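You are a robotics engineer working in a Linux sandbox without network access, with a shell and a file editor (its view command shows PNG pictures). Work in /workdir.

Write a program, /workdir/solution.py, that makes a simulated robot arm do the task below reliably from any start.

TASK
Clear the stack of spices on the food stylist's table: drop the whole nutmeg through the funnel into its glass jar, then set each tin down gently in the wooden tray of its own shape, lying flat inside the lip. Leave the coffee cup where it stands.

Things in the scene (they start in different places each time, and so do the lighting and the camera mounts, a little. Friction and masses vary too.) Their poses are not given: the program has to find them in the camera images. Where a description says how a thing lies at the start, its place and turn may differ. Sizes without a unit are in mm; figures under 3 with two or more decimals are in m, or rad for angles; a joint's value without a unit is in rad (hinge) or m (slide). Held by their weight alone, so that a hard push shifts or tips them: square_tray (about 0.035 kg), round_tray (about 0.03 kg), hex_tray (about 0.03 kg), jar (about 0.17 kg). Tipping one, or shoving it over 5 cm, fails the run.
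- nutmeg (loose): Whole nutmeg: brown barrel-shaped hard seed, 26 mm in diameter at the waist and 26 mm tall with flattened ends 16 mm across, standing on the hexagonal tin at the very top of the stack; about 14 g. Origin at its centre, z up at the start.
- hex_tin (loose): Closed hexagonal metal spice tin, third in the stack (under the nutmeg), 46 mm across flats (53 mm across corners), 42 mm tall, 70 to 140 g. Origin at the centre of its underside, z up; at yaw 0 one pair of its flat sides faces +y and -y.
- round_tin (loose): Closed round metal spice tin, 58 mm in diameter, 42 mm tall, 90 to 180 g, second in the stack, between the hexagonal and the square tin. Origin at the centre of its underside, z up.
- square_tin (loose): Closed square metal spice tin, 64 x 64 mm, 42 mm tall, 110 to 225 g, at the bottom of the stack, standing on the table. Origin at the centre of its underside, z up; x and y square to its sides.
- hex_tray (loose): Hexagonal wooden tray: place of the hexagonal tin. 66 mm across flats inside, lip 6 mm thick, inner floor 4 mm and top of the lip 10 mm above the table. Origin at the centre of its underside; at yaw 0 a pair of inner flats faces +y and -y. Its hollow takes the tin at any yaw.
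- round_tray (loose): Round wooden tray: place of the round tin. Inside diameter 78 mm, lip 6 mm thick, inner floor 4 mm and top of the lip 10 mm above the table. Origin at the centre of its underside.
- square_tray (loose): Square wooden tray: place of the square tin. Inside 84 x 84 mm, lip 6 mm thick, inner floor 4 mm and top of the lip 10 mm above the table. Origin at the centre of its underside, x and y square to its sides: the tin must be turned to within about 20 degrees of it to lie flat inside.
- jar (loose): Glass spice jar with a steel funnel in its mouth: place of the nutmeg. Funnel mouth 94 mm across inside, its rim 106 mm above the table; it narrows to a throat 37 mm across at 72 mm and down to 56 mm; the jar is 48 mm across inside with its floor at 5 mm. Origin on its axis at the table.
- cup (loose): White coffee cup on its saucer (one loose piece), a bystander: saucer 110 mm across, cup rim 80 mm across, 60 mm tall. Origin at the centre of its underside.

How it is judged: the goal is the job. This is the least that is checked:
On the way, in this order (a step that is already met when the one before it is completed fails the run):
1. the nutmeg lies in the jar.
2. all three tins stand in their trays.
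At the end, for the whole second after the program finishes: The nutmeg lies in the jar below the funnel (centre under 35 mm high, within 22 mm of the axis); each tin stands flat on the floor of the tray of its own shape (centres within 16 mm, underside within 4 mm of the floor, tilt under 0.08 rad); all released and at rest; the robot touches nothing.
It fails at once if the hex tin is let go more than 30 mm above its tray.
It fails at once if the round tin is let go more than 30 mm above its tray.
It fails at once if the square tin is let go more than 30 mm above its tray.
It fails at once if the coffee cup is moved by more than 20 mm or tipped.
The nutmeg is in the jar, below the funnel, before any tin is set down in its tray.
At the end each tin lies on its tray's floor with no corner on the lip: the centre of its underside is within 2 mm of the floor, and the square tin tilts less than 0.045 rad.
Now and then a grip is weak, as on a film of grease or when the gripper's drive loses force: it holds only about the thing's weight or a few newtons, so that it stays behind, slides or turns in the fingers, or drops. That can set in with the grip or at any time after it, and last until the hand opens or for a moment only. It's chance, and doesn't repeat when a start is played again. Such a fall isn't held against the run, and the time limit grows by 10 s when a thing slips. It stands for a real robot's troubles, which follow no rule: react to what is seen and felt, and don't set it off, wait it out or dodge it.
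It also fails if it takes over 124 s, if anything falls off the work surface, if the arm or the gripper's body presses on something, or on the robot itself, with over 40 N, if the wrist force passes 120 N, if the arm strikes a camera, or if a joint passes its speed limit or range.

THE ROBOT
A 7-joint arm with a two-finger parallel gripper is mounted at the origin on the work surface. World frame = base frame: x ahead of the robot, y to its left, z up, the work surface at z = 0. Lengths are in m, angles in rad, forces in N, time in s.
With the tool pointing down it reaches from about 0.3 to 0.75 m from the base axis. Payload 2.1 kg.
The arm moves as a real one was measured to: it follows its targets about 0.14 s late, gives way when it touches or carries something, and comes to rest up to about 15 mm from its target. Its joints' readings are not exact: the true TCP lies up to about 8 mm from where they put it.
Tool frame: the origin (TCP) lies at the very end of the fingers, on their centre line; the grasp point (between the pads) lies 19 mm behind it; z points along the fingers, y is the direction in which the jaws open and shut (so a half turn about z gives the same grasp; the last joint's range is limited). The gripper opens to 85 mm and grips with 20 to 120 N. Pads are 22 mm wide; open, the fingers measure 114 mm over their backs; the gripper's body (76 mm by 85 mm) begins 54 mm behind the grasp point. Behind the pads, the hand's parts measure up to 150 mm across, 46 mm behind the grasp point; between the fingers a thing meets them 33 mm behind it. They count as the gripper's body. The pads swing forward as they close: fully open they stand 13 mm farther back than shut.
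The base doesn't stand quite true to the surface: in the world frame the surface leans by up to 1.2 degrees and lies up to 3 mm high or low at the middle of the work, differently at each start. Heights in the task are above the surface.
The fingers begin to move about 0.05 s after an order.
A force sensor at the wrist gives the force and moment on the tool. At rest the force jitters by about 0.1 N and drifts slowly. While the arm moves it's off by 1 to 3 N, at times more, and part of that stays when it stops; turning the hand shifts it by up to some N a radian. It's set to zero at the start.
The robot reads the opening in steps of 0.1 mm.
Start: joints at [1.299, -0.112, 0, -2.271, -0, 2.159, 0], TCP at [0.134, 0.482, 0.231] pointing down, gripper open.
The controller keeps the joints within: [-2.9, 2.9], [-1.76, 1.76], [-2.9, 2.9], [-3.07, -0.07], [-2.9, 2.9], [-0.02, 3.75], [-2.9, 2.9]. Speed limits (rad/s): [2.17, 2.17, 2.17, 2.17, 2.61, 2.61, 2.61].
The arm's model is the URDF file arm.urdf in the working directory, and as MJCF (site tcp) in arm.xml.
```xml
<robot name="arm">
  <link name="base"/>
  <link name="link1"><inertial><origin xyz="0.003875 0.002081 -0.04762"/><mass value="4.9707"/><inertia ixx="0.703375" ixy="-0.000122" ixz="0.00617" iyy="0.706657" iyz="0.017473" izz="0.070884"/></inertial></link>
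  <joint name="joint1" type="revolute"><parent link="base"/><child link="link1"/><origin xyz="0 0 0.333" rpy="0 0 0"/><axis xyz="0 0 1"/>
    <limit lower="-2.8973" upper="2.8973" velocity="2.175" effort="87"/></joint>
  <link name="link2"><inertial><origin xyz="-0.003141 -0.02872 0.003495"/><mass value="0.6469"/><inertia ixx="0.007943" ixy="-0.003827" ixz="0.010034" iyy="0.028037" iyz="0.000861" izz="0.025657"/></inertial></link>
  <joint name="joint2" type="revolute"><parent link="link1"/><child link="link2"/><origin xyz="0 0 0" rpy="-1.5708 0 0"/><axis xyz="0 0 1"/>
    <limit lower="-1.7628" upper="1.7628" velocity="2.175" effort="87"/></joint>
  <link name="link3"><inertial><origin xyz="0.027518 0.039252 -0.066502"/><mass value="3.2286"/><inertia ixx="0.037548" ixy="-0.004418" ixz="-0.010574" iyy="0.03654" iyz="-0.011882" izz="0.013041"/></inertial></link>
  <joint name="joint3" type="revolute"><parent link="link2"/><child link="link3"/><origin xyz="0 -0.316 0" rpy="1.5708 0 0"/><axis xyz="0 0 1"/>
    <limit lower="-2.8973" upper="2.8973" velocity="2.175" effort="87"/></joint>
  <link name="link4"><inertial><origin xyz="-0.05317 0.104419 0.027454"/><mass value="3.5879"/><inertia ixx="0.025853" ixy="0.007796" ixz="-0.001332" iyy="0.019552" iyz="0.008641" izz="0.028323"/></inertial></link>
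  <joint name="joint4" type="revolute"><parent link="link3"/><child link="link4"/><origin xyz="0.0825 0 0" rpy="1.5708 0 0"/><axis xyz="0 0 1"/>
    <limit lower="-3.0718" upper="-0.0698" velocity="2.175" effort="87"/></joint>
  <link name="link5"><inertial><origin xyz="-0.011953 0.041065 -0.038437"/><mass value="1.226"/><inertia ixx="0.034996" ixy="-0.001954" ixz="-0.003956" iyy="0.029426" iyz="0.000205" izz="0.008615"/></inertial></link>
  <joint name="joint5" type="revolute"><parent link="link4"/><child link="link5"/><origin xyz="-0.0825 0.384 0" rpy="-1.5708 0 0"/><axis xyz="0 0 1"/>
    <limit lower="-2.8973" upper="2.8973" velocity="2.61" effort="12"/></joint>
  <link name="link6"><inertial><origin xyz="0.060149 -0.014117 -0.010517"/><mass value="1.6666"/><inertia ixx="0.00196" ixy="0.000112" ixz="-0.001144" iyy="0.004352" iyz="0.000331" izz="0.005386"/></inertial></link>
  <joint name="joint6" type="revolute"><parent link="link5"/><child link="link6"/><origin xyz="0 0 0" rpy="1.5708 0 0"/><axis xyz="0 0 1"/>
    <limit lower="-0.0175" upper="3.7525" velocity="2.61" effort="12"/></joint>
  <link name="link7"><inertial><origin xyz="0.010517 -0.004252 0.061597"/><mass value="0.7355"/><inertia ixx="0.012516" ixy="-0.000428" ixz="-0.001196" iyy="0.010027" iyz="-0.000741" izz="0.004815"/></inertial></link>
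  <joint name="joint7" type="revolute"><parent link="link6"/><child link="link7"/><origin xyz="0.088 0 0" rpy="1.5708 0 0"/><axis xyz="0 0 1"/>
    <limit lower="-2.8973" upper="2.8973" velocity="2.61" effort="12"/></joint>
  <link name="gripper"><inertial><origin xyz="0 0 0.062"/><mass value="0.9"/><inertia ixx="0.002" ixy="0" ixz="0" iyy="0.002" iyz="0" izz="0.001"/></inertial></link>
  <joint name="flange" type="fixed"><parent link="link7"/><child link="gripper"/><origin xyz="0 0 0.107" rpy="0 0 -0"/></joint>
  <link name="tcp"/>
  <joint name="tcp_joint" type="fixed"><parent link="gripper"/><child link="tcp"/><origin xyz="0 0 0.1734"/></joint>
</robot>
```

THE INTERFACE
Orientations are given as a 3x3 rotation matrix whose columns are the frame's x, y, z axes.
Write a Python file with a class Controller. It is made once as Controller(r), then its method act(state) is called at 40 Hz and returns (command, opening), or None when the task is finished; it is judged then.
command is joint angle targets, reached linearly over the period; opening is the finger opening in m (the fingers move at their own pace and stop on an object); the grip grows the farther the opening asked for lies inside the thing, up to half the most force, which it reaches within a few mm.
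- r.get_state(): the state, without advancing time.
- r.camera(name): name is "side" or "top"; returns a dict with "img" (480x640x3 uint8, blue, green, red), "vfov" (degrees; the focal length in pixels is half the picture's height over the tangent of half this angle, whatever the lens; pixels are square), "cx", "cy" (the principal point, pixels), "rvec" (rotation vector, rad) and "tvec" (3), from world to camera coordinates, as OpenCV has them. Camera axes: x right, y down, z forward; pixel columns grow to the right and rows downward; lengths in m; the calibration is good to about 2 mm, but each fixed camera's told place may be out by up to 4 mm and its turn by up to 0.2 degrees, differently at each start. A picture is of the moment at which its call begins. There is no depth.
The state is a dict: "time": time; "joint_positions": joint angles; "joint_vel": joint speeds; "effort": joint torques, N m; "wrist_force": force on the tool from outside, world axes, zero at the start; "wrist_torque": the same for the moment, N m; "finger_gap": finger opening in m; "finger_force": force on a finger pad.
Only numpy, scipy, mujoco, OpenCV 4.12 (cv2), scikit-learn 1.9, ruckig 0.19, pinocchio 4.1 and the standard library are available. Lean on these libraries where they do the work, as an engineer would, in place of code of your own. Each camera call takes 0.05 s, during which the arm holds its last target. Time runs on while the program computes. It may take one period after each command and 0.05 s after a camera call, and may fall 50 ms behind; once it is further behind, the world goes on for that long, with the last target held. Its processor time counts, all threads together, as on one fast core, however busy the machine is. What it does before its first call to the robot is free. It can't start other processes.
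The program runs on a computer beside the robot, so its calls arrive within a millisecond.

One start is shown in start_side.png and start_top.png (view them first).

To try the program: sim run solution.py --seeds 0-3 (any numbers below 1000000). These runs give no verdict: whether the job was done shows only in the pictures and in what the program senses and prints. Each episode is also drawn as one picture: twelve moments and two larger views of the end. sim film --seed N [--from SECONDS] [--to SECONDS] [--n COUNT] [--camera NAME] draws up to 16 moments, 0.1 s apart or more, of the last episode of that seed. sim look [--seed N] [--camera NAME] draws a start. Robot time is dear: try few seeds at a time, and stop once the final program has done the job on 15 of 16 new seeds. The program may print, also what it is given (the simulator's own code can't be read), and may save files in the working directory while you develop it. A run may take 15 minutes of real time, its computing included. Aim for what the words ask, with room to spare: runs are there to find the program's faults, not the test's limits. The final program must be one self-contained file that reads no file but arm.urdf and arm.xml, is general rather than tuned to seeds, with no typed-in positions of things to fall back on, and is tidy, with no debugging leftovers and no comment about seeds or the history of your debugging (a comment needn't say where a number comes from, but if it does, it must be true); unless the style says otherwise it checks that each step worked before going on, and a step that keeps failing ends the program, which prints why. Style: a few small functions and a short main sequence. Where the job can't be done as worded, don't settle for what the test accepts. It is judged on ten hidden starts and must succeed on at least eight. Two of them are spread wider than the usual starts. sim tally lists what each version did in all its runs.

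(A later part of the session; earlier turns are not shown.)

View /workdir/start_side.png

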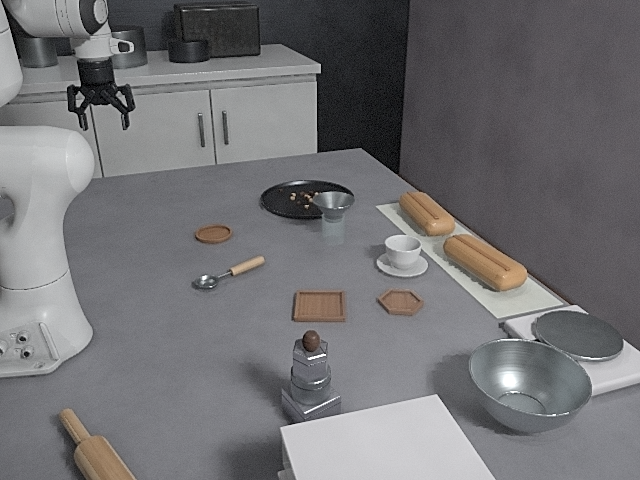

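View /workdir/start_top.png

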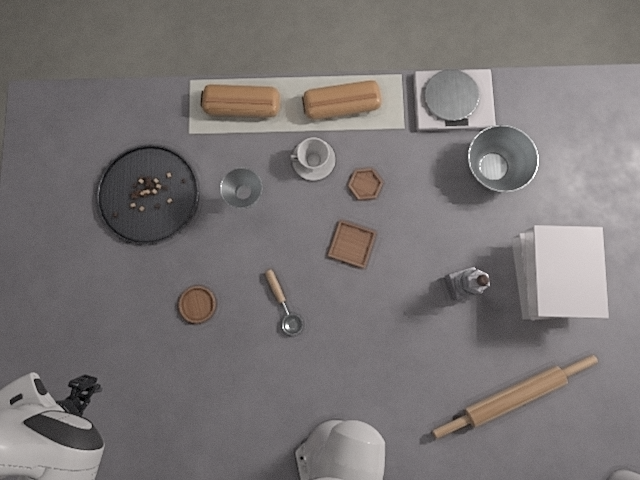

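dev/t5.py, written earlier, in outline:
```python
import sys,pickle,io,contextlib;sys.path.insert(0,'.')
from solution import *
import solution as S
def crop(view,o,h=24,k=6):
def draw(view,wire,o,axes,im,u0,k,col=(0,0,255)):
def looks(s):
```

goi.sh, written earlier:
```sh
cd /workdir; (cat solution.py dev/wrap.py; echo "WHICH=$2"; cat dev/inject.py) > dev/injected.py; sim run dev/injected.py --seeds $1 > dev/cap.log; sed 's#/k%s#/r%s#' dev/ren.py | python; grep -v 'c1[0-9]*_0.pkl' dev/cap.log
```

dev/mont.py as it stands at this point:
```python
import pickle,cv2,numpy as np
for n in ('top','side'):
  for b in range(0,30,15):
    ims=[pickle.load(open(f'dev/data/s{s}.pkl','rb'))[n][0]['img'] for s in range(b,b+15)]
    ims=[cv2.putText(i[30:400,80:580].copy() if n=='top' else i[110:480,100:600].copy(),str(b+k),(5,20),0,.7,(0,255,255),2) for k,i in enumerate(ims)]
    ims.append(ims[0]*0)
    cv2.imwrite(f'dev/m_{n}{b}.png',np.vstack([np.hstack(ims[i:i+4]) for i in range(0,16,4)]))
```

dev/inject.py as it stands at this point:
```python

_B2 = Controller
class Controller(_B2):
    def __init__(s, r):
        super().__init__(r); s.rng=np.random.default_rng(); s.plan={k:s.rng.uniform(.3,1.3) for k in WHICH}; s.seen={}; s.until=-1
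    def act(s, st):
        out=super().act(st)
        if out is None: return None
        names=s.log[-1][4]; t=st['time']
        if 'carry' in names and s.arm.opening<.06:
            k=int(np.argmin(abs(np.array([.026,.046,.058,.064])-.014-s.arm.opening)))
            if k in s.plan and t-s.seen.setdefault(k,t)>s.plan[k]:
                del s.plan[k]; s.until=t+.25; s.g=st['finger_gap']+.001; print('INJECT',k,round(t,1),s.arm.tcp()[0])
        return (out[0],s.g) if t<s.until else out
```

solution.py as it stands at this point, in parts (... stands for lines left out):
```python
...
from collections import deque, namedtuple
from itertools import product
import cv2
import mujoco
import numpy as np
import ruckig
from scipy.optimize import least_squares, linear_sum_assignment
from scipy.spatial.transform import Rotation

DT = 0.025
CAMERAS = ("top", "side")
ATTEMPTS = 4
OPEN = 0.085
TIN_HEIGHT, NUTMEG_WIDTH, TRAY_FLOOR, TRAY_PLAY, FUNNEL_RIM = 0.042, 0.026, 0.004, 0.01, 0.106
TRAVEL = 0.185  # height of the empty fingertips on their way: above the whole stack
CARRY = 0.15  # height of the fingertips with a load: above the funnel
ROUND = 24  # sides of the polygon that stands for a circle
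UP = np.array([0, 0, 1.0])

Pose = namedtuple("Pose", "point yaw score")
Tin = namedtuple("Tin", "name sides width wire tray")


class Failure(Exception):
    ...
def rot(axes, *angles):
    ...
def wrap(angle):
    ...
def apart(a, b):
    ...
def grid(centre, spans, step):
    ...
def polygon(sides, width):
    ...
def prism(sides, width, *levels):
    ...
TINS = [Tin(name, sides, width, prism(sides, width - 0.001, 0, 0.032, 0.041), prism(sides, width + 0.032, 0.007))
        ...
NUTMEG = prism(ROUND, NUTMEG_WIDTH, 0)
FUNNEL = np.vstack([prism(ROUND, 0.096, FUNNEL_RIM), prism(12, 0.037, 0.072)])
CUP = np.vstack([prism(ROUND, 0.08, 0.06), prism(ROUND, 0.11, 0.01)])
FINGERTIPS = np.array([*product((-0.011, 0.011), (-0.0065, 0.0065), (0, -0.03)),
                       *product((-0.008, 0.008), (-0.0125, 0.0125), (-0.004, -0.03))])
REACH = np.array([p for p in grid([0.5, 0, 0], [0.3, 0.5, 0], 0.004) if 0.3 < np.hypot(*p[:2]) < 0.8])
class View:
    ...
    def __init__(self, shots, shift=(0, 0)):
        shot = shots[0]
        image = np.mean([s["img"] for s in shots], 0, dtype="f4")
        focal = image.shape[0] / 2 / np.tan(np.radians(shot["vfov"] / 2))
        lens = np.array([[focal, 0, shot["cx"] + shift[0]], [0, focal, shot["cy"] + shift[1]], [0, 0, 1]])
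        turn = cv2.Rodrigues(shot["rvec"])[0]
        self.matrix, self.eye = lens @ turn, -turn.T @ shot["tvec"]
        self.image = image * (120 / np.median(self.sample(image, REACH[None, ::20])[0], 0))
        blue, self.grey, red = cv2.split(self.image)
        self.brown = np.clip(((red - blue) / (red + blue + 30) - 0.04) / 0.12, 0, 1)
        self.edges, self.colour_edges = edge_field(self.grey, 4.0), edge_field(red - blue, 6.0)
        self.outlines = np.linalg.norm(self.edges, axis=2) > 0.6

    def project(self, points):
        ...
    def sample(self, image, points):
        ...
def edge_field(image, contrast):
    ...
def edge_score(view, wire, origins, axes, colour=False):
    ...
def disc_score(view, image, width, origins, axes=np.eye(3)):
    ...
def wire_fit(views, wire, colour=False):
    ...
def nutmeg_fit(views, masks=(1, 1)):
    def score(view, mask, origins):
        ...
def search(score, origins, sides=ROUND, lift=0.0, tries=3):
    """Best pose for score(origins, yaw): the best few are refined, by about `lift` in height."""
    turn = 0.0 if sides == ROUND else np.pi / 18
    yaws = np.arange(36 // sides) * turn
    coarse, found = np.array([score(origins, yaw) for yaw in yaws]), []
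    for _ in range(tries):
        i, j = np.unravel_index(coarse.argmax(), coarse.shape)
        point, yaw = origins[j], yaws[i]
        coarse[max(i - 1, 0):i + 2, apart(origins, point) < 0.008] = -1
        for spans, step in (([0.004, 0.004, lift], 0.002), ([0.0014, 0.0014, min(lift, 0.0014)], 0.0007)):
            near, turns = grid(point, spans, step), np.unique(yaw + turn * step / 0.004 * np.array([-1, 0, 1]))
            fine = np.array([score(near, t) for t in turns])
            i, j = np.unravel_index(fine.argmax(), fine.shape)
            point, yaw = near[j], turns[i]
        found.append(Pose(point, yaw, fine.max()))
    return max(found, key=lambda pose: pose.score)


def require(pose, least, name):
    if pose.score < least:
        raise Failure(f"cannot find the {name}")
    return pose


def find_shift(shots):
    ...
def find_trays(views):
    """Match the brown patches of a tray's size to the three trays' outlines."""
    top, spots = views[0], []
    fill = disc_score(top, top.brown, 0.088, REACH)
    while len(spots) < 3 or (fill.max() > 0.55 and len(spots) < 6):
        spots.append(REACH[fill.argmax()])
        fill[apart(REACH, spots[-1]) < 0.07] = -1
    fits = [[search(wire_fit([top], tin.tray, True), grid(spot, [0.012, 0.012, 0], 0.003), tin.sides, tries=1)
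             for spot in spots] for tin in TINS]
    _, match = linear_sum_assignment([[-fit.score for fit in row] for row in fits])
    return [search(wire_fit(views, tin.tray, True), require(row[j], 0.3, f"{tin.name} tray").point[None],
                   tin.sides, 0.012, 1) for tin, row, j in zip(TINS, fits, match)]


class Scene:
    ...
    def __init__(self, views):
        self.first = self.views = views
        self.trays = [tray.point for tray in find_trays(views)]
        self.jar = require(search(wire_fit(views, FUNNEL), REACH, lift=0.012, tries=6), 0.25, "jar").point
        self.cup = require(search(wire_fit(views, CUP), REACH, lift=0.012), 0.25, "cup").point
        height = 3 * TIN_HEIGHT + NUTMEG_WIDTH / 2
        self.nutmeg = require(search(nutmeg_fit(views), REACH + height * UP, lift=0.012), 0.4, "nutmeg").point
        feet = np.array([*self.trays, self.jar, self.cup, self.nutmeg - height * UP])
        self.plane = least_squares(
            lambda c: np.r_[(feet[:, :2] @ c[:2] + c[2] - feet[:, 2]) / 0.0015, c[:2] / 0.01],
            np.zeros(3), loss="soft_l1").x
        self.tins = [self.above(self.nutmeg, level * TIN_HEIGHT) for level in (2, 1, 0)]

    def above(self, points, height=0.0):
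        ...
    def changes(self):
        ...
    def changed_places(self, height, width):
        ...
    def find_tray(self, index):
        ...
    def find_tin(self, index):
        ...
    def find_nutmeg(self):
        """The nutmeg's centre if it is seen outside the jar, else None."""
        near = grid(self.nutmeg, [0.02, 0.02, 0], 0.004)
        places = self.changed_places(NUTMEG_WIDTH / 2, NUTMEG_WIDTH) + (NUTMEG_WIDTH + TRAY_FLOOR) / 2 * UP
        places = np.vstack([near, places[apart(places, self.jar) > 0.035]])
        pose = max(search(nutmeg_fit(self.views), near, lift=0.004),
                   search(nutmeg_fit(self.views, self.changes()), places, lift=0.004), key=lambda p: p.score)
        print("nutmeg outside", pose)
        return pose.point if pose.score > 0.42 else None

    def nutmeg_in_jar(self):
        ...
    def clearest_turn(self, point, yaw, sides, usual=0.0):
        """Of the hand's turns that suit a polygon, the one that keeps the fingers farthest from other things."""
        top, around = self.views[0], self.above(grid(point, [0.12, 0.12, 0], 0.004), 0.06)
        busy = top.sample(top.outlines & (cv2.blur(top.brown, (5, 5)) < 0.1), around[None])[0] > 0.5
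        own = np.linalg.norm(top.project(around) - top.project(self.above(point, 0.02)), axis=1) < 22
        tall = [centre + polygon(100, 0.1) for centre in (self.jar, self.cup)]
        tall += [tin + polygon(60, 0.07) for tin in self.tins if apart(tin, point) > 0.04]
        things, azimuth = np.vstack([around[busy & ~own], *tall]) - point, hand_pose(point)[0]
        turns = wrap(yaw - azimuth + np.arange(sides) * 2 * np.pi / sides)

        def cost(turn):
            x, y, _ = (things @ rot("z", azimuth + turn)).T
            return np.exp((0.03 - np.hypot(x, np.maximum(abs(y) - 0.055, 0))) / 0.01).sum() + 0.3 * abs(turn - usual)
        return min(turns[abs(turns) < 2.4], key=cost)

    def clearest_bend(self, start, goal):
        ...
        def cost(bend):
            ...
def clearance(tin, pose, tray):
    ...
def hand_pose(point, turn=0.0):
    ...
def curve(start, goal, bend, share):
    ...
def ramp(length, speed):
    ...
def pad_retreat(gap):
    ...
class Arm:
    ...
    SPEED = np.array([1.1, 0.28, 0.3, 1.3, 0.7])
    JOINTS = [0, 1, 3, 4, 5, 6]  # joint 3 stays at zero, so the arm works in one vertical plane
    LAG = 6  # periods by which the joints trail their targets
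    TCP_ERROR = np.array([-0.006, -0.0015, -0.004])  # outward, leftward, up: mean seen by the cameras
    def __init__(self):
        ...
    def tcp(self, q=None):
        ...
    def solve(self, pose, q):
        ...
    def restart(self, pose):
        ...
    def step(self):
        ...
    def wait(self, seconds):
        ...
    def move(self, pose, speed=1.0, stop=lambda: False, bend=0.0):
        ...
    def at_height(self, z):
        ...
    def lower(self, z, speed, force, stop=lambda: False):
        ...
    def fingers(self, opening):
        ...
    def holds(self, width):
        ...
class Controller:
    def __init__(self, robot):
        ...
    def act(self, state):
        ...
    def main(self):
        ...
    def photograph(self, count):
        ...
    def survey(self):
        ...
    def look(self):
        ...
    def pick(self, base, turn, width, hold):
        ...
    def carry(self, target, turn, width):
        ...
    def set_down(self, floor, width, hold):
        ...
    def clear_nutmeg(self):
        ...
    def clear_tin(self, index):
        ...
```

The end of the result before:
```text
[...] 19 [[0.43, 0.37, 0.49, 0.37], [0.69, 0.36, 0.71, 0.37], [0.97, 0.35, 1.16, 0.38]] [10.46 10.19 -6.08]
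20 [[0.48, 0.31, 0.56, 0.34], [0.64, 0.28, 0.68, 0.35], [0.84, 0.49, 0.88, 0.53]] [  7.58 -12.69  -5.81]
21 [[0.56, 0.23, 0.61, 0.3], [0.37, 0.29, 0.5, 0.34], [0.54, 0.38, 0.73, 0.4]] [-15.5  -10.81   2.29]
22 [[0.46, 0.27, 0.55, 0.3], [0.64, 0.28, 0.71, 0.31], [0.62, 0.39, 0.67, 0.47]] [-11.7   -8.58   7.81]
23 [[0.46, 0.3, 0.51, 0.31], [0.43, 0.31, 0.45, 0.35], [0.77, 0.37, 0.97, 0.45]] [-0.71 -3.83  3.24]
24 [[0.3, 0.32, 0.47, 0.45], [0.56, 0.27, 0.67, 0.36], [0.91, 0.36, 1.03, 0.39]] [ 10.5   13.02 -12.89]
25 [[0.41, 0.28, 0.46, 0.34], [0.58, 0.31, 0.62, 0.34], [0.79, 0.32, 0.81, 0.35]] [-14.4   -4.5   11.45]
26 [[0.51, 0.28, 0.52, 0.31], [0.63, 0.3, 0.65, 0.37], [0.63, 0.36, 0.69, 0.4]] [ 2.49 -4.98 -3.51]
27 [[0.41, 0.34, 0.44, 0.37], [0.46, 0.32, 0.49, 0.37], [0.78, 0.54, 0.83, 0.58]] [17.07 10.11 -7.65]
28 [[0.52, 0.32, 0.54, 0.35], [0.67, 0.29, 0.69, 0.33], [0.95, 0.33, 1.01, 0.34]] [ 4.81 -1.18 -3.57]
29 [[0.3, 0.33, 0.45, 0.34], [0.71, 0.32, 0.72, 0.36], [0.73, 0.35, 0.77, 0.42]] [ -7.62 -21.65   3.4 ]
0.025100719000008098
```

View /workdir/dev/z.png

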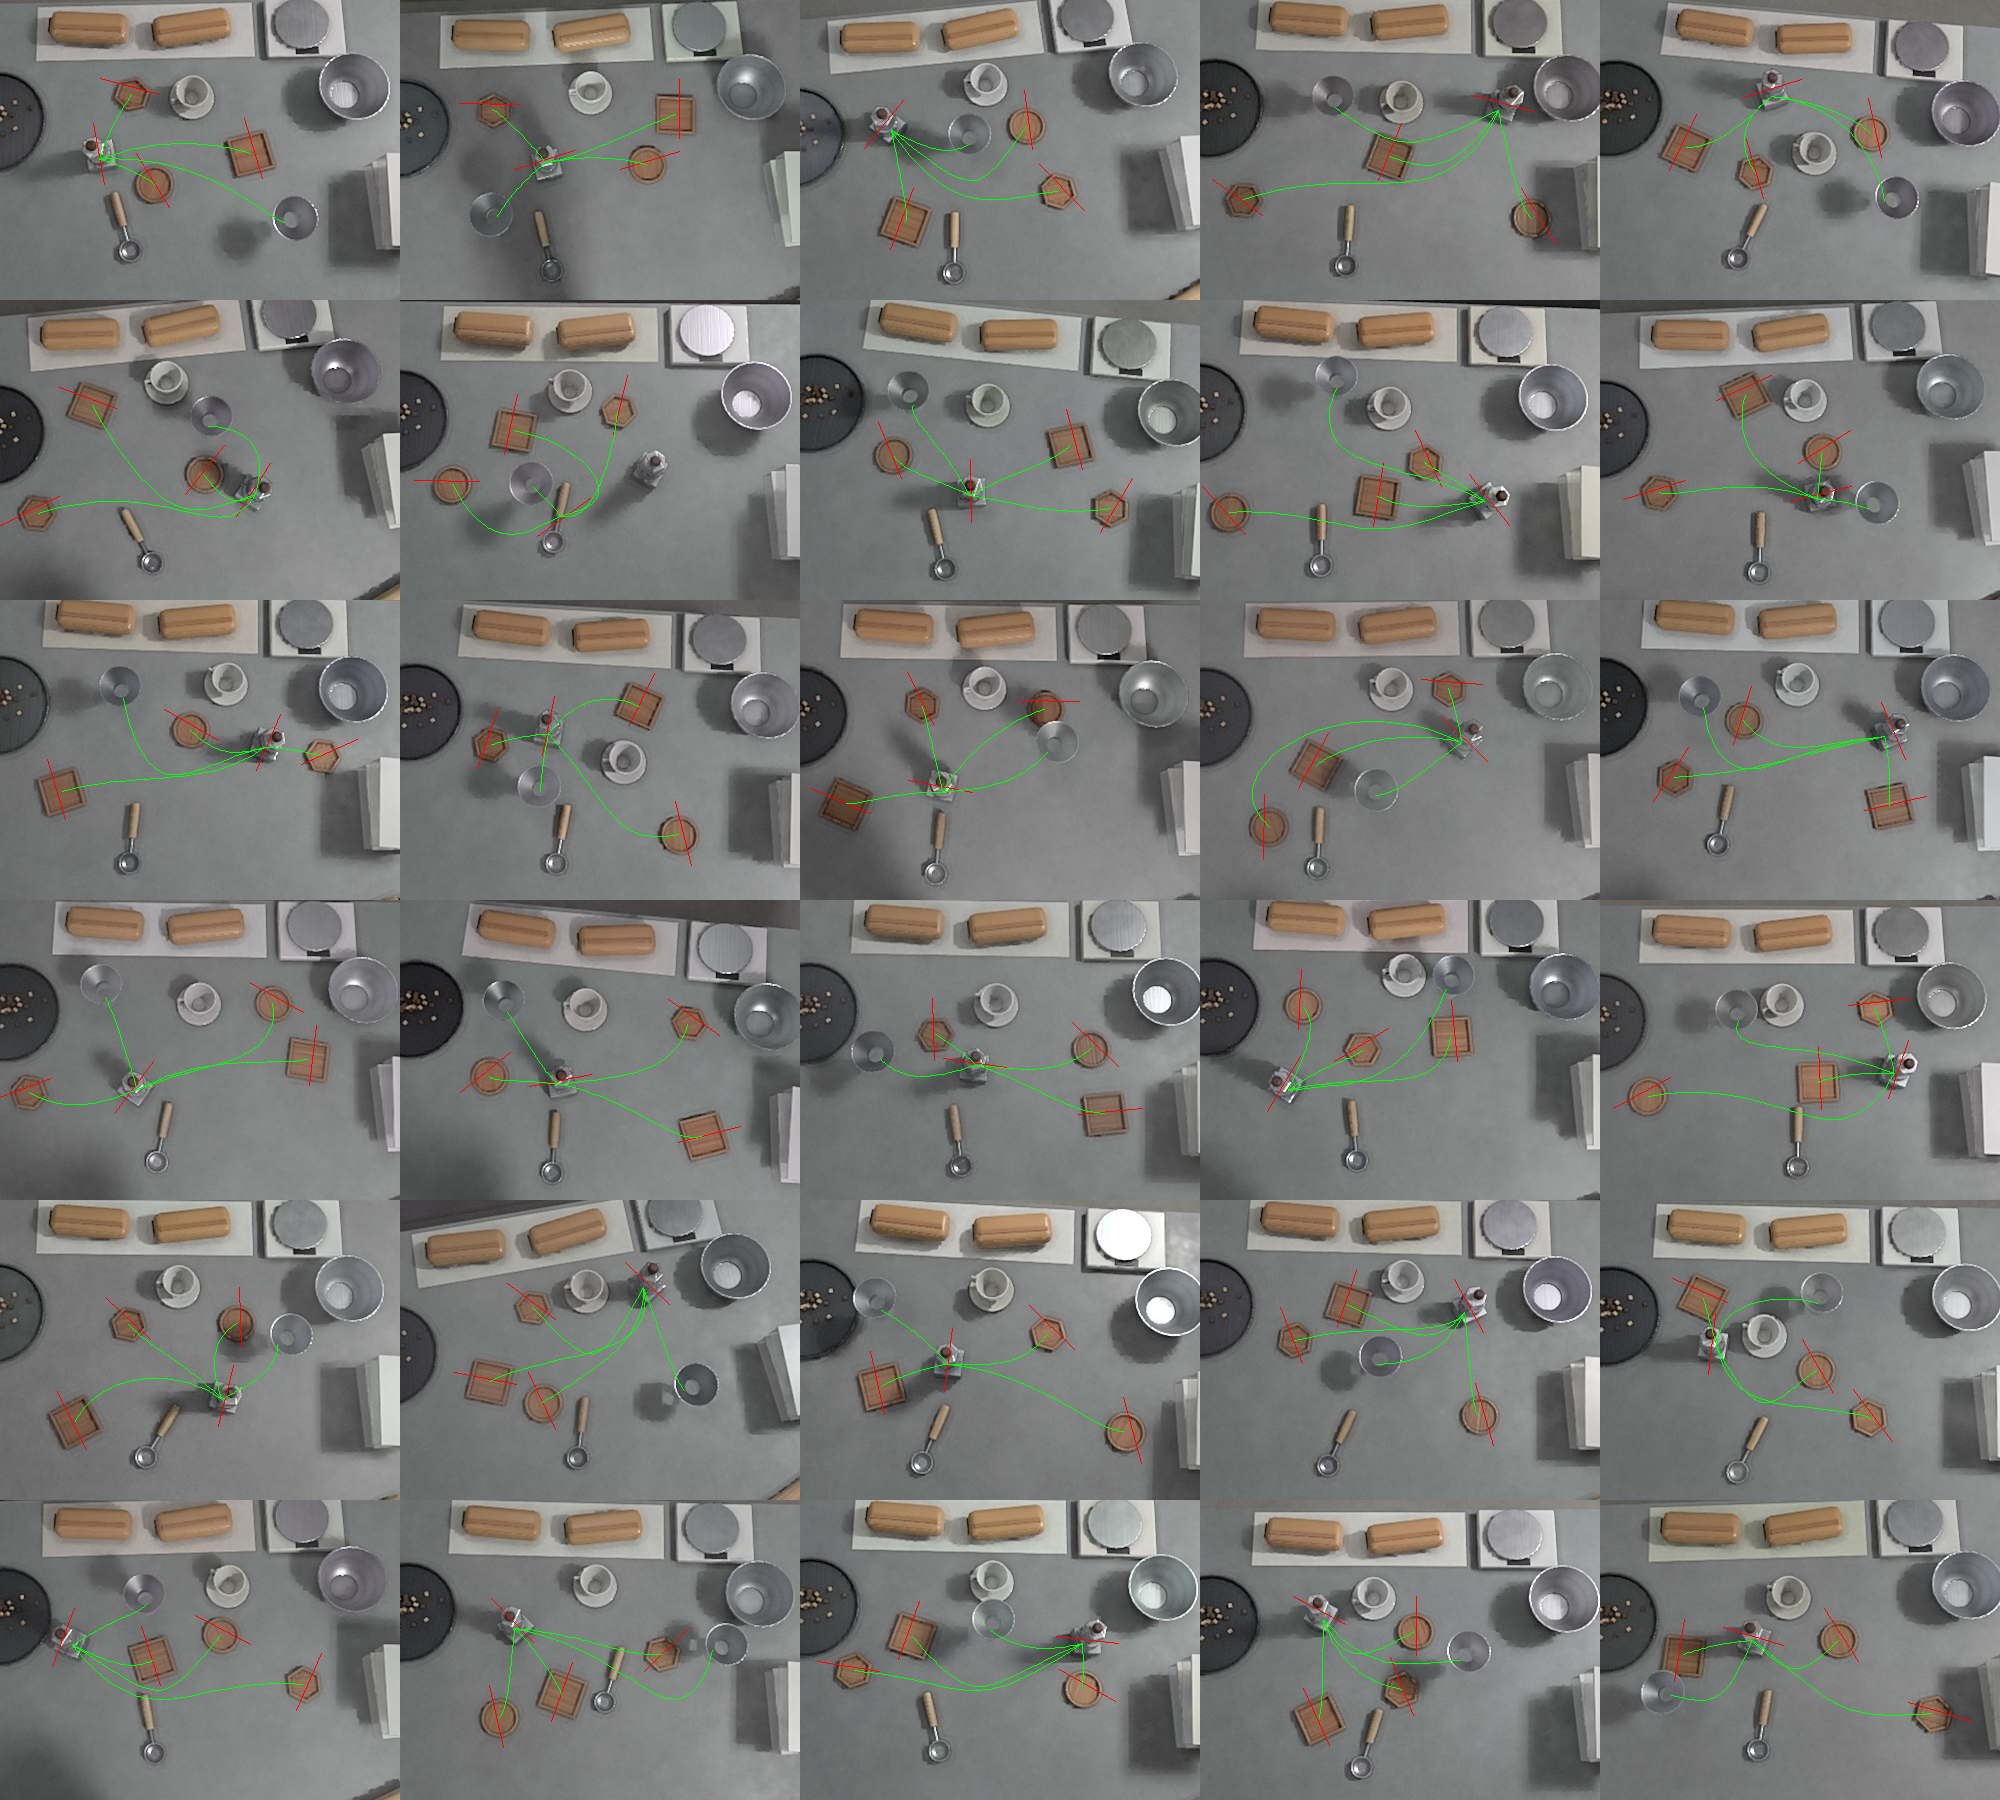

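```bash
cd /workdir; python - <<'E'
exec(open('dev/ed.py').read())
between('        self.trays = [tray.point','    def above','''        self.feet, self.plane = np.empty((0, 3)), np.zeros(3)
        self.trays = [self.add_foot(tray.point) for tray in find_trays(views)]
        self.cup = self.add_foot(self.find_rim(CUP, "cup"))
        self.nutmeg = self.find_stack()
        self.add_foot(self.nutmeg - NUTMEG_HEIGHT * UP)
        self.jar = self.add_foot(self.find_rim(FUNNEL, "jar"))
        self.tins = [self.above(self.nutmeg, level * TIN_HEIGHT) for level in (2, 1, 0)]

    def add_foot(self, point):
        """Note where a thing stands, and fit the table's plane to all such points."""
        self.feet = feet = np.vstack([self.feet, point])
        misfit = lambda c: np.r_[(feet[:, :2] @ c[:2] + c[2] - feet[:, 2]) / 0.0015, c[:2] / 0.01]
        self.plane = least_squares(misfit, self.plane, loss="soft_l1").x
        return point

    def free_places(self, height=0.0):
        return self.above(REACH[apart(REACH[:, None], self.feet).min(1) > 0.065], height)

    def find_rim(self, wire, name):
        return require(search(wire_fit(self.views, wire), self.free_places(), lift=0.008, tries=8), 0.3, name).point

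    def find_stack(self):
        """The nutmeg's centre: of the brown spots at its height, the one with the tins beneath it."""
        fit, places, found = nutmeg_fit(self.views), self.free_places(NUTMEG_HEIGHT), []
        for spot in peaks(places, fit(places, 0), 0.03, 5):
            nutmeg = search(fit, spot[None], lift=0.008, tries=1)
            beneath = grid(nutmeg.point - NUTMEG_HEIGHT * UP, [0.009, 0.009, 0], 0.003)
            tins = [search(wire_fit(self.views, tin.wire), beneath + level * TIN_HEIGHT * UP, tin.sides, 0.002, 1).score
                    for level, tin in zip((2, 1, 0), TINS)]
            found.append(nutmeg._replace(score=nutmeg.score + sum(tins)))
        print("stack", sorted(round(float(p.score), 2) for p in found))
        return require(best(found), 1.0, "stack").point

''')
between('    top, spots = views[0], []','    fits = [[search','''    top = views[0]
    spots = peaks(REACH, disc_score(top, top.brown, 0.088, REACH), 0.07, 5)
''')
rep('return max(found, key=lambda pose: pose.score)','return best(found)')
rep('def require(','''def best(poses):
    return max(poses, key=lambda pose: pose.score)


def peaks(places, scores, spacing, count):
    """The best-scoring places that lie at least this far apart."""
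    found = []
    for _ in range(count):
        found.append(places[scores.argmax()])
        scores = np.where(apart(places, found[-1]) < spacing, -np.inf, scores)
    return found


def require(''')
between('        pose = max(search(nutmeg_fit','        print("nutmeg out','''        pose = best([search(nutmeg_fit(self.views), near, lift=0.004),
                     search(nutmeg_fit(self.views, self.changes()), places, lift=0.004)])
''')
rep('TRAVEL = 0.185','NUTMEG_HEIGHT = 3 * TIN_HEIGHT + NUTMEG_WIDTH / 2  # of its centre, on the stack\nTRAVEL = 0.185')
save()
E
cat > dev/t7.py <<'E'
import sys;sys.path.insert(0,'dev')
from t5 import *
import time
C=[]
for s in range(30):
    D=pickle.load(open(f'dev/data/s{s}.pkl','rb'));V=[View(D[n][:3]) for n in('top','side')];t=time.process_time();sc=Scene(V);t=time.process_time()-t
    top=V[0];spots=peaks(REACH,disc_score(top,top.brown,.088,REACH),.07,5)
    F=np.array([[search(wire_fit([top],tin.tray,True),grid(p,[.012,.012,0],.003),tin.sides,tries=1).score for p in spots] for tin in TINS])
    f=wire_fit(V,FUNNEL);P=sc.free_places()
    print(s,'jar',f(sc.jar[None],0),search(f,P,lift=.008,tries=8),'trays',np.sort(F)[:,-2:].round(2).tolist(),round(t,1));C.append((V,sc.jar,P))
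for nm,w in dict(a=FUNNEL,b=np.vstack([prism(24,.094,.106),prism(12,.037,.072)]),c=np.vstack([prism(24,.098,.106),prism(12,.037,.072)]),d=np.vstack([prism(24,.096,.106),prism(12,.037,.056)]),e=np.vstack([prism(24,.096,.106)]),f=np.vstack([prism(24,.096,.106),prism(12,.037,.072),prism(12,.037,.056)])).items():
    m=np.array([(search(wire_fit(V,w),j[None],lift=.004,tries=1).score,search(wire_fit(V,w),P,lift=.008,tries=4).score) for V,j,P in C]);print(nm,m.mean(0),np.sort(m[:,0]-m[:,1])[:4])
E
OMP_NUM_THREADS=1 python dev/t7.py | sed 's/Pose(point=array//;s/yaw=0.0, //'
```

```text
stack [0.5, 0.58, 0.72, 0.81, 2.18]
0 jar [0.59] ([ 0.6 , -0.19, -0.  ]), yaw=np.float64(0.0), score=np.float64(0.2514243240157763)) trays [[0.43, 0.57], [0.53, 0.61], [0.24, 0.58]] 1.9
stack [0.51, 0.54, 0.6, 0.75, 1.67]
1 jar [0.47] ([ 0.63, -0.16, -0.01]), yaw=np.float64(0.0), score=np.float64(0.2694886803627014)) trays [[0.45, 0.52], [0.48, 0.61], [0.25, 0.55]] 1.2
stack [0.44, 0.65, 0.66, 0.82, 1.82]
2 jar [0.49] ([ 0.63, -0.18, -0.  ]), yaw=np.float64(0.0), score=np.float64(0.2969054222106934)) trays [[0.47, 0.59], [0.53, 0.63], [0.26, 0.56]] 1.2
stack [0.51, 0.69, 0.7, 0.87, 2.13]
3 jar [0.55] ([ 0.61,  0.27, -0.01]), yaw=np.float64(0.0), score=np.float64(0.25111915270487467)) trays [[0.35, 0.52], [0.46, 0.51], [0.19, 0.52]] 1.1
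stack [0.51, 0.67, 0.7, 0.78, 2.09]
4 jar [0.6] ([ 0.44, -0.1 ,  0.01]), yaw=np.float64(0.0), score=np.float64(0.23741985162099205)) trays [[0.46, 0.57], [0.51, 0.63], [0.25, 0.55]] 1.1
stack [0.55, 0.6, 0.72, 0.77, 2.23]
5 jar [0.52] ([0.66, 0.38, 0.  ]), yaw=np.float64(0.0), score=np.float64(0.2145823319753011)) trays [[0.38, 0.54], [0.48, 0.56], [0.21, 0.53]] 1.0
stack [0.51, 0.7, 0.7, 1.06, 1.71]
6 jar [0.51] ([ 0.67, -0.38, -0.01]), yaw=np.float64(0.0), score=np.float64(0.23145232597986856)) trays [[0.38, 0.54], [0.5, 0.57], [0.23, 0.52]] 1.1
stack [0.44, 0.51, 0.64, 0.92, 2.25]
7 jar [0.53] ([ 0.52, -0.32, -0.  ]), yaw=np.float64(0.0), score=np.float64(0.22579679091771443)) trays [[0.38, 0.54], [0.47, 0.56], [0.22, 0.54]] 1.1
stack [0.48, 0.62, 0.65, 0.69, 2.33]
8 jar [0.49] ([ 0.59, -0.17, -0.01]), yaw=np.float64(0.0), score=np.float64(0.27292829876144725)) trays [[0.39, 0.57], [0.5, 0.58], [0.22, 0.55]] 1.1
stack [0.48, 0.52, 0.59, 0.98, 1.82]
9 jar [0.46] ([ 0.61, -0.19, -0.01]), yaw=np.float64(0.0), score=np.float64(0.2596826270222664)) trays [[0.44, 0.52], [0.48, 0.58], [0.23, 0.51]] 1.0
stack [0.43, 0.56, 0.57, 0.68, 1.81]
10 jar [0.51] ([ 0.64, -0.38,  0.01]), yaw=np.float64(0.0), score=np.float64(0.23381725549697877)) trays [[0.43, 0.57], [0.52, 0.6], [0.23, 0.52]] 1.2
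stack [0.62, 0.62, 0.63, 0.64, 1.58]
11 jar [0.39] ([ 0.48, -0.21, -0.  ]), yaw=np.float64(0.0), score=np.float64(0.22528813829024633)) trays [[0.44, 0.53], [0.51, 0.6], [0.23, 0.55]] 1.2
stack [0.52, 0.56, 0.62, 0.89, 1.83]
12 jar [0.44] ([ 0.36,  0.13, -0.01]), yaw=np.float64(0.0), score=np.float64(0.24563329617182417)) trays [[0.43, 0.56], [0.51, 0.52], [0.21, 0.51]] 1.2
stack [0.48, 0.58, 0.62, 0.69, 1.91]
13 jar [0.43] ([0.32, 0.08, 0.  ]), yaw=np.float64(0.0), score=np.float64(0.24028482834498088)) trays [[0.38, 0.53], [0.48, 0.56], [0.21, 0.49]] 1.3
stack [0.51, 0.54, 0.54, 0.63, 1.95]
14 jar [0.55] ([ 0.62, -0.18, -0.  ]), yaw=np.float64(0.0), score=np.float64(0.26507717768351235)) trays [[0.4, 0.51], [0.47, 0.55], [0.22, 0.51]] 1.6
stack [0.5, 0.63, 0.83, 0.85, 2.23]
15 jar [0.47] ([ 0.58, -0.17, -0.01]), yaw=np.float64(0.0), score=np.float64(0.24801680048306785)) trays [[0.42, 0.51], [0.48, 0.57], [0.23, 0.53]] 1.1
stack [0.48, 0.51, 0.6, 0.74, 2.29]
16 jar [0.44] ([ 0.6 , -0.14,  0.01]), yaw=np.float64(0.0), score=np.float64(0.2651367863019307)) trays [[0.44, 0.58], [0.55, 0.62], [0.25, 0.58]] 1.1
stack [0.55, 0.65, 0.68, 0.72, 1.61]
17 jar [0.48] ([ 0.58, -0.16, -0.01]), yaw=np.float64(0.0), score=np.float64(0.2906412521998088)) trays [[0.37, 0.49], [0.44, 0.52], [0.19, 0.48]] 1.2
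stack [0.47, 0.57, 0.75, 0.83, 2.25]
18 jar [0.53] ([ 0.69, -0.28,  0.01]), yaw=np.float64(0.0), score=np.float64(0.24217938582102455)) trays [[0.43, 0.57], [0.52, 0.6], [0.25, 0.57]] 1.3
stack [0.47, 0.51, 0.54, 0.68, 2.41]
19 jar [0.51] ([ 0.6 , -0.15, -0.01]), yaw=np.float64(0.0), score=np.float64(0.27789389044046403)) trays [[0.42, 0.6], [0.56, 0.6], [0.24, 0.58]] 1.1
stack [0.69, 0.74, 0.85, 0.98, 2.09]
20 jar [0.56] ([ 0.66,  0.38, -0.01]), yaw=np.float64(0.0), score=np.float64(0.2151505947113037)) trays [[0.38, 0.54], [0.5, 0.54], [0.22, 0.53]] 1.1
stack [0.52, 0.54, 0.72, 0.74, 1.69]
21 jar [0.61] ([ 0.65, -0.38,  0.  ]), yaw=np.float64(0.0), score=np.float64(0.24434243043263754)) trays [[0.4, 0.52], [0.48, 0.57], [0.22, 0.51]] 1.2
stack [0.52, 0.59, 0.68, 0.9, 1.83]
22 jar [0.55] ([ 0.66, -0.38,  0.01]), yaw=np.float64(0.0), score=np.float64(0.25011713107426964)) trays [[0.42, 0.58], [0.53, 0.61], [0.24, 0.53]] 1.3
stack [0.43, 0.48, 0.72, 0.74, 2.1]
23 jar [0.51] ([0.46, 0.1 , 0.  ]), yaw=np.float64(0.0), score=np.float64(0.30254786809285483)) trays [[0.4, 0.53], [0.49, 0.57], [0.22, 0.53]] 1.0
stack [0.43, 0.54, 0.71, 0.85, 2.14]
24 jar [0.47] ([ 0.66, -0.37, -0.02]), yaw=np.float64(0.0), score=np.float64(0.25577817360560096)) trays [[0.43, 0.58], [0.51, 0.6], [0.23, 0.56]] 1.2
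stack [0.42, 0.44, 0.58, 0.59, 1.73]
25 jar [0.46] ([ 0.62, -0.25,  0.  ]), yaw=np.float64(0.0), score=np.float64(0.27679218451182047)) trays [[0.41, 0.54], [0.49, 0.57], [0.22, 0.52]] 1.2
stack [0.49, 0.56, 0.57, 0.73, 1.8]
26 jar [0.52] ([ 0.63, -0.16, -0.  ]), yaw=np.float64(0.0), score=np.float64(0.26005239797135193)) trays [[0.42, 0.52], [0.48, 0.58], [0.22, 0.54]] 1.3
stack [0.53, 0.58, 0.73, 0.93, 1.8]
27 jar [0.44] ([ 0.61, -0.17,  0.  ]), yaw=np.float64(0.0), score=np.float64(0.239405232667923)) trays [[0.44, 0.57], [0.53, 0.62], [0.25, 0.54]] 1.6
stack [0.49, 0.52, 0.53, 0.58, 2.06]
28 jar [0.54] ([0.62, 0.27, 0.  ]), yaw=np.float64(0.0), score=np.float64(0.23678345680236815)) trays [[0.46, 0.55], [0.5, 0.63], [0.26, 0.56]] 1.5
stack [0.5, 0.55, 0.63, 0.88, 1.85]
29 jar [0.47] ([ 0.65, -0.38,  0.01]), yaw=np.float64(0.0), score=np.float64(0.20935688813527426)) trays [[0.43, 0.55], [0.51, 0.62], [0.24, 0.5]] 1.3
a [0.5  0.25] [0.17 0.18 0.19 0.19]
b [0.49 0.26] [0.15 0.16 0.16 0.17]
c [0.49 0.24] [0.17 0.17 0.18 0.18]
d [0.5  0.25] [0.14 0.16 0.18 0.19]
e [0.55 0.3 ] [0.15 0.15 0.17 0.17]
f [0.46 0.21] [0.16 0.17 0.17 0.19]
```

```bash
cd /workdir; cat > dev/t8.py <<'E'
import sys;sys.path.insert(0,'dev')
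from t5 import *
ims=[]
for s,k in((3,3),(10,1),(12,2),(1,3),(3,2),(5,3)):
    V=looks(s);sc=Scene(V[0]);sc.views=V[k];top=V[k][0]
    for i in range(k-1): sc.views=V[i+2];sc.find_tin(i)
    sc.views=V[k];p=sc.find_tin(2) if s in(3,5) and k==3 else sc.find_tray(k-1);sides=TINS[k-1].sides
    around=sc.above(grid(p.point,[.12,.12,0],.004),.06)
    busy=top.sample(top.outlines&(cv2.blur(top.brown,(5,5))<.1),around[None])[0]>.5
    own=np.linalg.norm(top.project(around)-top.project(sc.above(p.point,.02)),axis=1)<22
    im,u0=crop(top,p.point,64,5);px=lambda q:tuple(((top.project(q)-u0+.5)*5).astype(int))
    for q in around[busy&~own]:cv2.circle(im,px(q),2,(0,255,0),-1)
    R=rot('z',hand_pose(p.point)[0]+sc.clearest_turn(p.point,p.yaw,sides));q=sc.above(p.point,.06);cv2.line(im,px(q+R[:,1]*.075),px(q-R[:,1]*.075),(0,0,255),2)
    ims.append(im)
cv2.imwrite('dev/z.png',np.vstack([np.hstack(ims[:3]),np.hstack(ims[3:])]))
E
python dev/t8.py
```

View /workdir/dev/z.png

```text
stack [0.67, 0.69, 0.84, 0.88, 2.19]
stack [0.43, 0.55, 0.55, 0.68, 1.81]
stack [0.58, 0.61, 0.62, 0.85, 2.11]
stack [0.5, 0.56, 0.59, 0.69, 1.78]
stack [0.67, 0.69, 0.84, 0.88, 2.19]
stack [0.51, 0.55, 0.61, 0.71, 2.28]
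```

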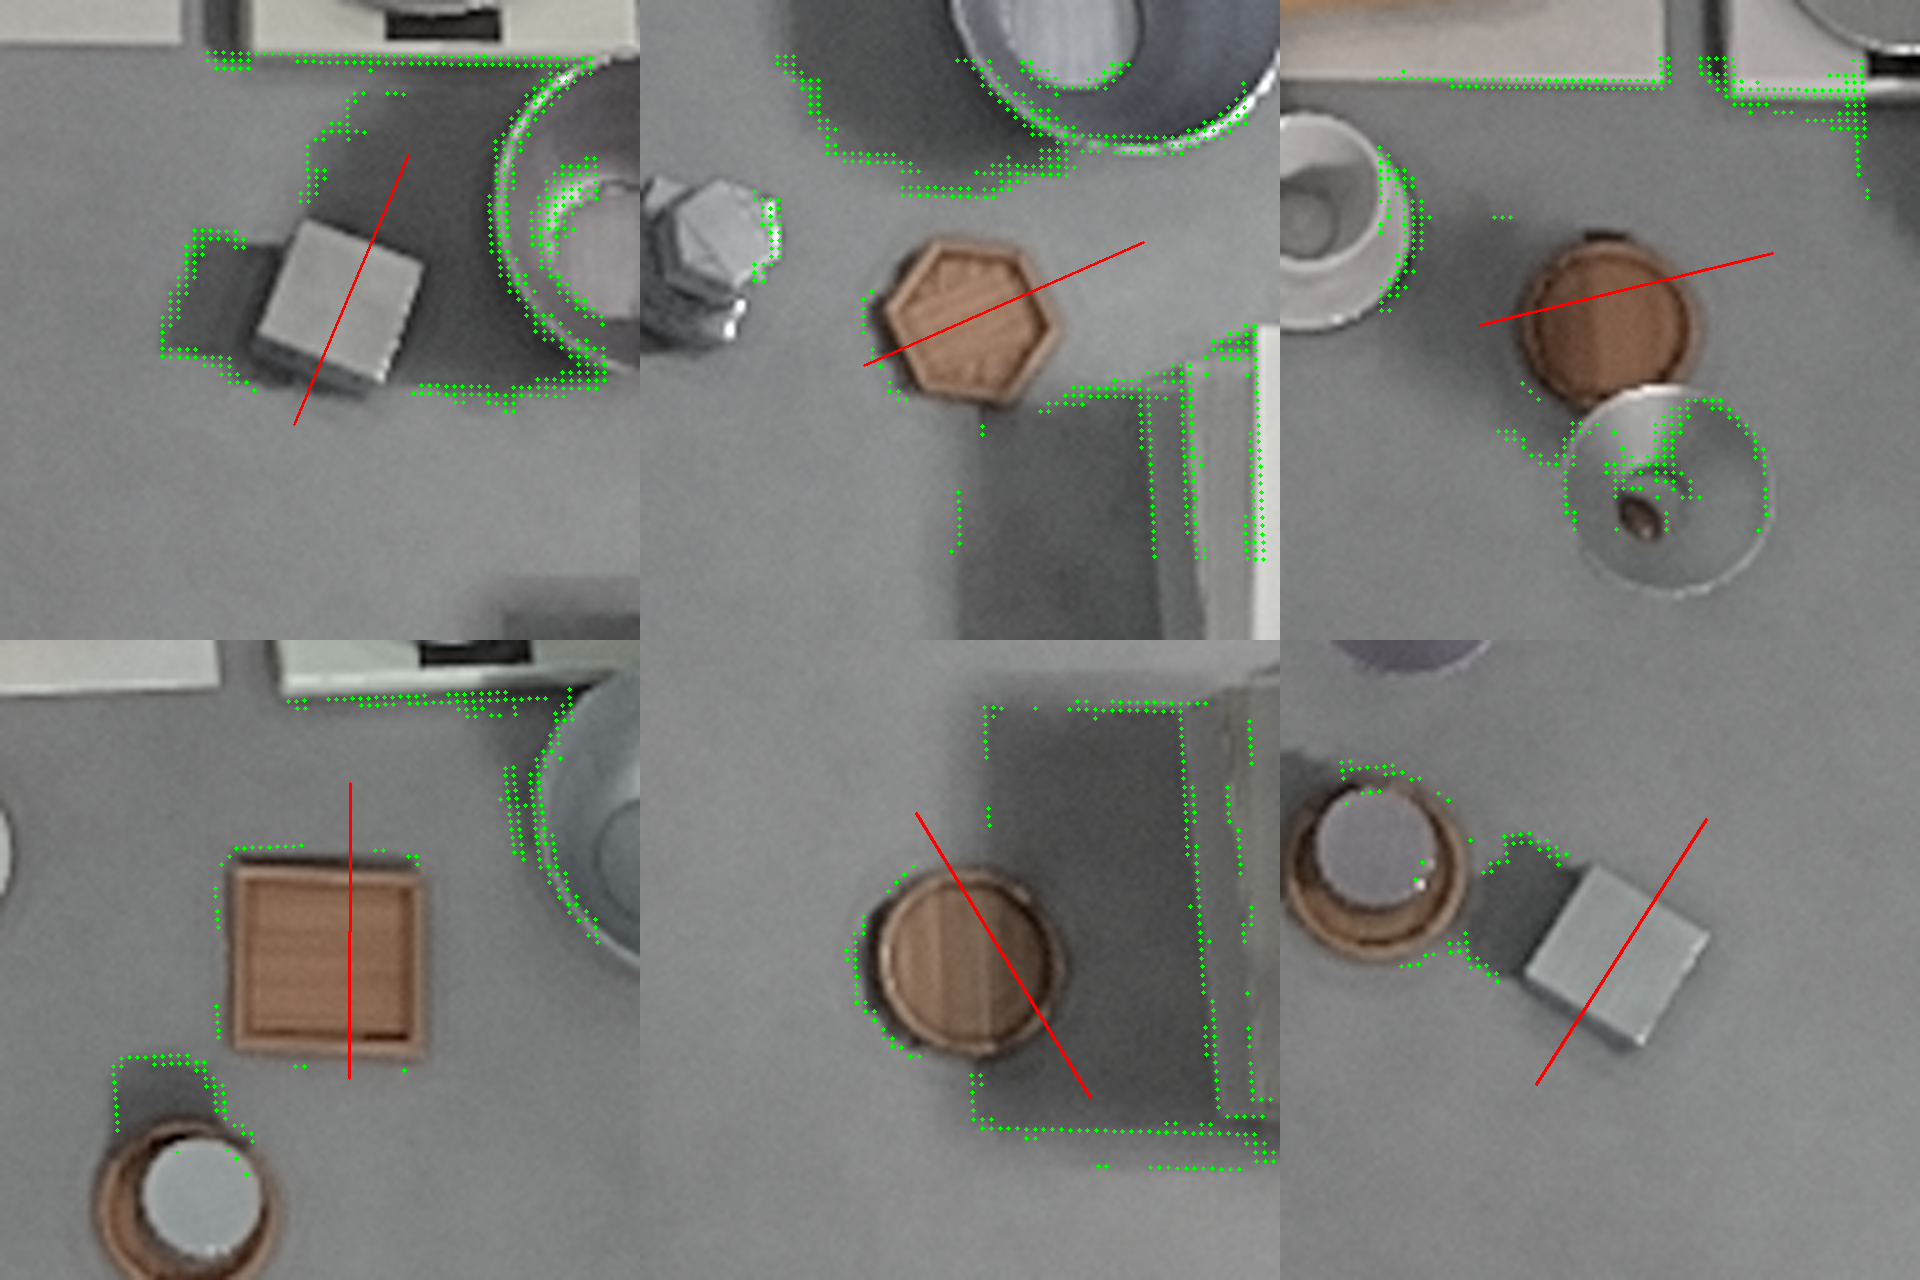

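```bash
cd /workdir; python - <<'E'
exec(open('dev/ed.py').read())
between('        top, around = self.views[0], self.above(grid(point, [0.12','        turns = wrap','''        top, around = self.views[0], self.above(grid(point, [0.12, 0.12, 0], 0.004), 0.06)
        around = around[np.linalg.norm(top.project(around) - top.project(self.above(point, 0.02)), axis=1) > 22]
        bright = cv2.dilate(top.grey, np.ones((5, 5))) > 1.2 * TABLE_GREY  # other outlines may be mere shadows
        seen = top.sample(top.outlines * np.where(bright & (top.brown < 0.1), 1, 0.05), around[None])[0]
        known = np.vstack([centre + polygon(100, 0.1) for centre in (self.jar, self.cup)]
                          + [tin + polygon(30, 0.07) for tin in self.tins if apart(tin, point) > 0.04])
        things, weights = np.vstack([around, known]) - point, np.r_[seen, np.full(len(known), 10)]
        azimuth = hand_pose(point)[0]
''')
rep('''            return np.exp((0.03 - np.hypot(x, np.maximum(abs(y) - 0.055, 0))) / 0.01).sum() + 0.3 * abs(turn - usual)''','''            room = np.hypot(x, np.maximum(abs(y) - 0.055, 0))
            return weights @ np.exp((0.03 - np.maximum(room, 0.012)) / 0.01) + 0.5 * abs(turn - usual)''')
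rep('image * (120 /','image * (TABLE_GREY /')
rep('UP = np.array','TABLE_GREY = 120  # pictures are scaled so that the table has this value in every colour\nUP = np.array')
save()
E
python dev/t8.py >/dev/null; sed -i "s/+.001; print/+.008; print/; s/uniform(.3,1.3)/uniform(.5,1.9)/" dev/inject.py; bash dev/goi.sh 15-18 "[0,1,2,3]"
```

```text
seed 15: ran (82.83 s, 1.88 s of it while the program computed)
  peaks (forces smoothed over 0.04 s; joint_speed as a share of its limit): {'wrist_N': 10.17, 'joint_speed': 0.56}
  printed:
    stack [0.53, 0.64, 0.83, 0.85, 2.22]
    INJECT 0 11.5 [0.5184 0.1548 0.151 ]
    nutmeg outside [582.  177.3  12.4] 0 1.04
    False False
    The nutmeg is not in the jar: fetching it again.
    nutmeg outside [449.4 132.7  16.1] 0 0.12
    True True
    hex [437.4 131.   85.8] 15 0.39 [424.7 395.6   2.3] 22 0.51 -0.24187044736167837
    INJECT 1 33.0 [0.4287 0.2987 0.1508]
    hex [434.  294.6   5.7] 17 0.41 [425.4 395.6   2.2] 20 0.50 -0.08856616306649558
    The hex tin is not in its tray: fetching it again.
    down 4.3
    hex [428.  397.3   7.7] 20 0.43 [425.4 396.9   2.2] 20 0.38 0.007508959113234966
    round [437.1 129.7  41.1] 0 0.52 [ 661.  -212.1   -5.3] 0 0.57 -0.39795748301352113
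    INJECT 2 54.5 [ 0.5272 -0.1352  0.1465]
    round [429.8 128.   41.1] 0 0.28 [ 664.  -210.8   -5.3] 0 0.53 -0.40050940680216784
    The round tin is not in its tray: fetching it again.
    The fingers did not close on the thing.
    round [429.8 126.7  41.8] 0 0.28 [ 664.7 -210.8   -5.3] 0 0.53 -0.3997335737772481
    The round tin is not in its tray: fetching it again.
    The fingers did not close on the thing.
    round [429.8 126.7  41.8] 0 0.29 [ 664.  -210.8   -5.3] 0 0.53 -0.3993835737772481
    The round tin is not in its tray: fetching it again.
    The fingers did not close on the thing.
    round [429.8 126.7  41.8] 0 0.29 [ 664.  -210.8   -5.3] 0 0.53 -0.3993835737772481
    Stopped: the round tin would not go into its tray
seed 16: ran (61.11 s, 2.13 s of it while the program computed)
  peaks (forces smoothed over 0.04 s; joint_speed as a share of its limit): {'wrist_N': 8.81, 'joint_speed': 0.55}
  printed:
    stack [0.45, 0.48, 0.61, 0.73, 2.3]
    INJECT 0 12.2 [0.6396 0.2144 0.1418]
    nutmeg outside [506.   59.3  13.4] 0 0.13
    False True
    hex [477.   64.   86.4] 35 0.47 [ 664.4 -242.6    2.8] 28 0.58 -0.3501825661796032
    INJECT 1 22.7 [ 0.526  -0.1141  0.1505]
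    hex [ 491.4 -114.7    1.4] 18 0.27 [ 664.4 -242.6    2.8] 28 0.58 -0.18650669006749412
    The hex tin is not in its tray: fetching it again.
    down -0.3
    hex [ 682.6 -212.7    2.3] 32 0.30 [ 665.7 -244.3    2.8] 28 0.43 -0.026531912970163156
    The hex tin is not in its tray: fetching it again.
    The fingers did not close on the thing.
    hex [ 677.3 -210.7    5. ] 45 0.28 [ 665.  -243.6    2.8] 28 0.45 -0.02730013520047589
    The hex tin is not in its tray: fetching it again.
    The fingers did not close on the thing.
    hex [ 662.  -234.7    7.3] 48 0.30 [ 664.3 -243.6    2.8] 28 0.46 -0.002083197784427941
    Stopped: the hex tin would not go into its tray
seed 17: ran (73.66 s, 1.88 s of it while the program computed)
  peaks (forces smoothed over 0.04 s; joint_speed as a share of its limit): {'wrist_N': 8.4, 'joint_speed': 0.55}
  printed:
    stack [0.55, 0.61, 0.74, 0.76, 1.8]
    INJECT 0 12.1 [0.4982 0.2547 0.1528]
    nutmeg outside [500.   16.  135.1] 0 0.11
    False True
    hex [497.7  36.6  87.7] 48 0.39 [580.4 136.    1.4] 33 0.49 -0.11863841469682235
    down 4.1
    hex [582.6 137.3   6.8] 32 0.41 [582.7 136.7   1.4] 33 0.35 0.009103675341602942
    round [493.3  36.7  43.6] 0 0.42 [ 550.9 -248.4   -2.6] 0 0.52 -0.28029343007291857
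    INJECT 2 35.6 [ 0.5065 -0.1788  0.1475]
    round [452.7 130.    3.2] 0 0.29 [ 564.6 -253.8   -2.6] 0 0.51 -0.3896841832767165
    The round tin is not in its tray: fetching it again.
    The fingers did not close on the thing.
    round [452. 206.   6.] 0 0.30 [ 564.6 -253.8   -2.6] 0 0.51 -0.4632757194062574
    The round tin is not in its tray: fetching it again.
    down 3.2
    round [ 546.  -251.3   -1.9] 0 0.32 [ 562.3 -250.8   -2.6] 0 0.42 -0.006300000000000007
    The round tin is not in its tray: fetching it again.
    The fingers did not close on the thing.
    round [ 550.  -249.6   -2.6] 0 0.28 [ 558.7 -253.2   -2.6] 0 0.40 0.0006646967489160535
    Stopped: the round tin would not go into its tray
seed 18: ran (90.9 s, 2.2 s of it while the program computed)
  peaks (forces smoothed over 0.04 s; joint_speed as a share of its limit): {'wrist_N': 9.84, 'joint_speed': 0.55}
  printed:
    stack [0.51, 0.58, 0.58, 0.83, 2.23]
    INJECT 0 11.5 [0.4399 0.1244 0.15  ]
    nutmeg outside [426.7  38.   10.6] 0 1.04
    False False
    The nutmeg is not in the jar: fetching it again.
    nutmeg outside [448.7 259.3  16.4] 0 0.09
    True True
    hex [424.3 247.4  87.2] 32 0.45 [528.1  66.3   0.4] 33 0.57 -0.19870398369013278
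    INJECT 1 36.1 [0.4503 0.2105 0.1517]
    hex [582.  114.    4.3] 30 0.47 [528.7  62.7   0.5] 30 0.57 -0.06107710321414164
    The hex tin is not in its tray: fetching it again.
    down 1.7
    hex [528.6  60.6   5.8] 30 0.51 [529.4  62.7   0.4] 32 0.47 0.007376678493862504
    round [427.6 245.   42.5] 0 0.45 [639.3 221.6   1.6] 0 0.60 -0.20169999999999996
    INJECT 2 58.9 [0.6112 0.2266 0.1484]
    down 127.7
    round [638. 220.   7.] 0 0.60 [641.6 222.3   1.6] 0 0.45 0.005732308546376054
    square [429.3 248.7   1.8] 62 0.61 [ 567.3 -156.     0.5] 5 0.57 -0.41749402714867173
    INJECT 3 68.5 [0.4377 0.2196 0.1485]
    square [476.   86.    4.7] 53 0.47 [ 566.6 -156.     0.5] 5 0.57 -0.25215747654514126
    The square tin is not in its tray: fetching it again.
    down 4.1
    square [ 570.  -156.     3.8] 3 0.57 [ 564.9 -156.7    0.4] 3 0.41 0.0048685175288630395
    Done: the nutmeg is in the jar and the tins are in their trays.
seed 15 drawn, picture: /workdir/pics/film_72_15.png
seed 16 drawn, picture: /workdir/pics/film_72_16.png
seed 17 drawn, picture: /workdir/pics/film_72_17.png
seed 18 drawn, picture: /workdir/pics/film_72_18.png
4 run
```

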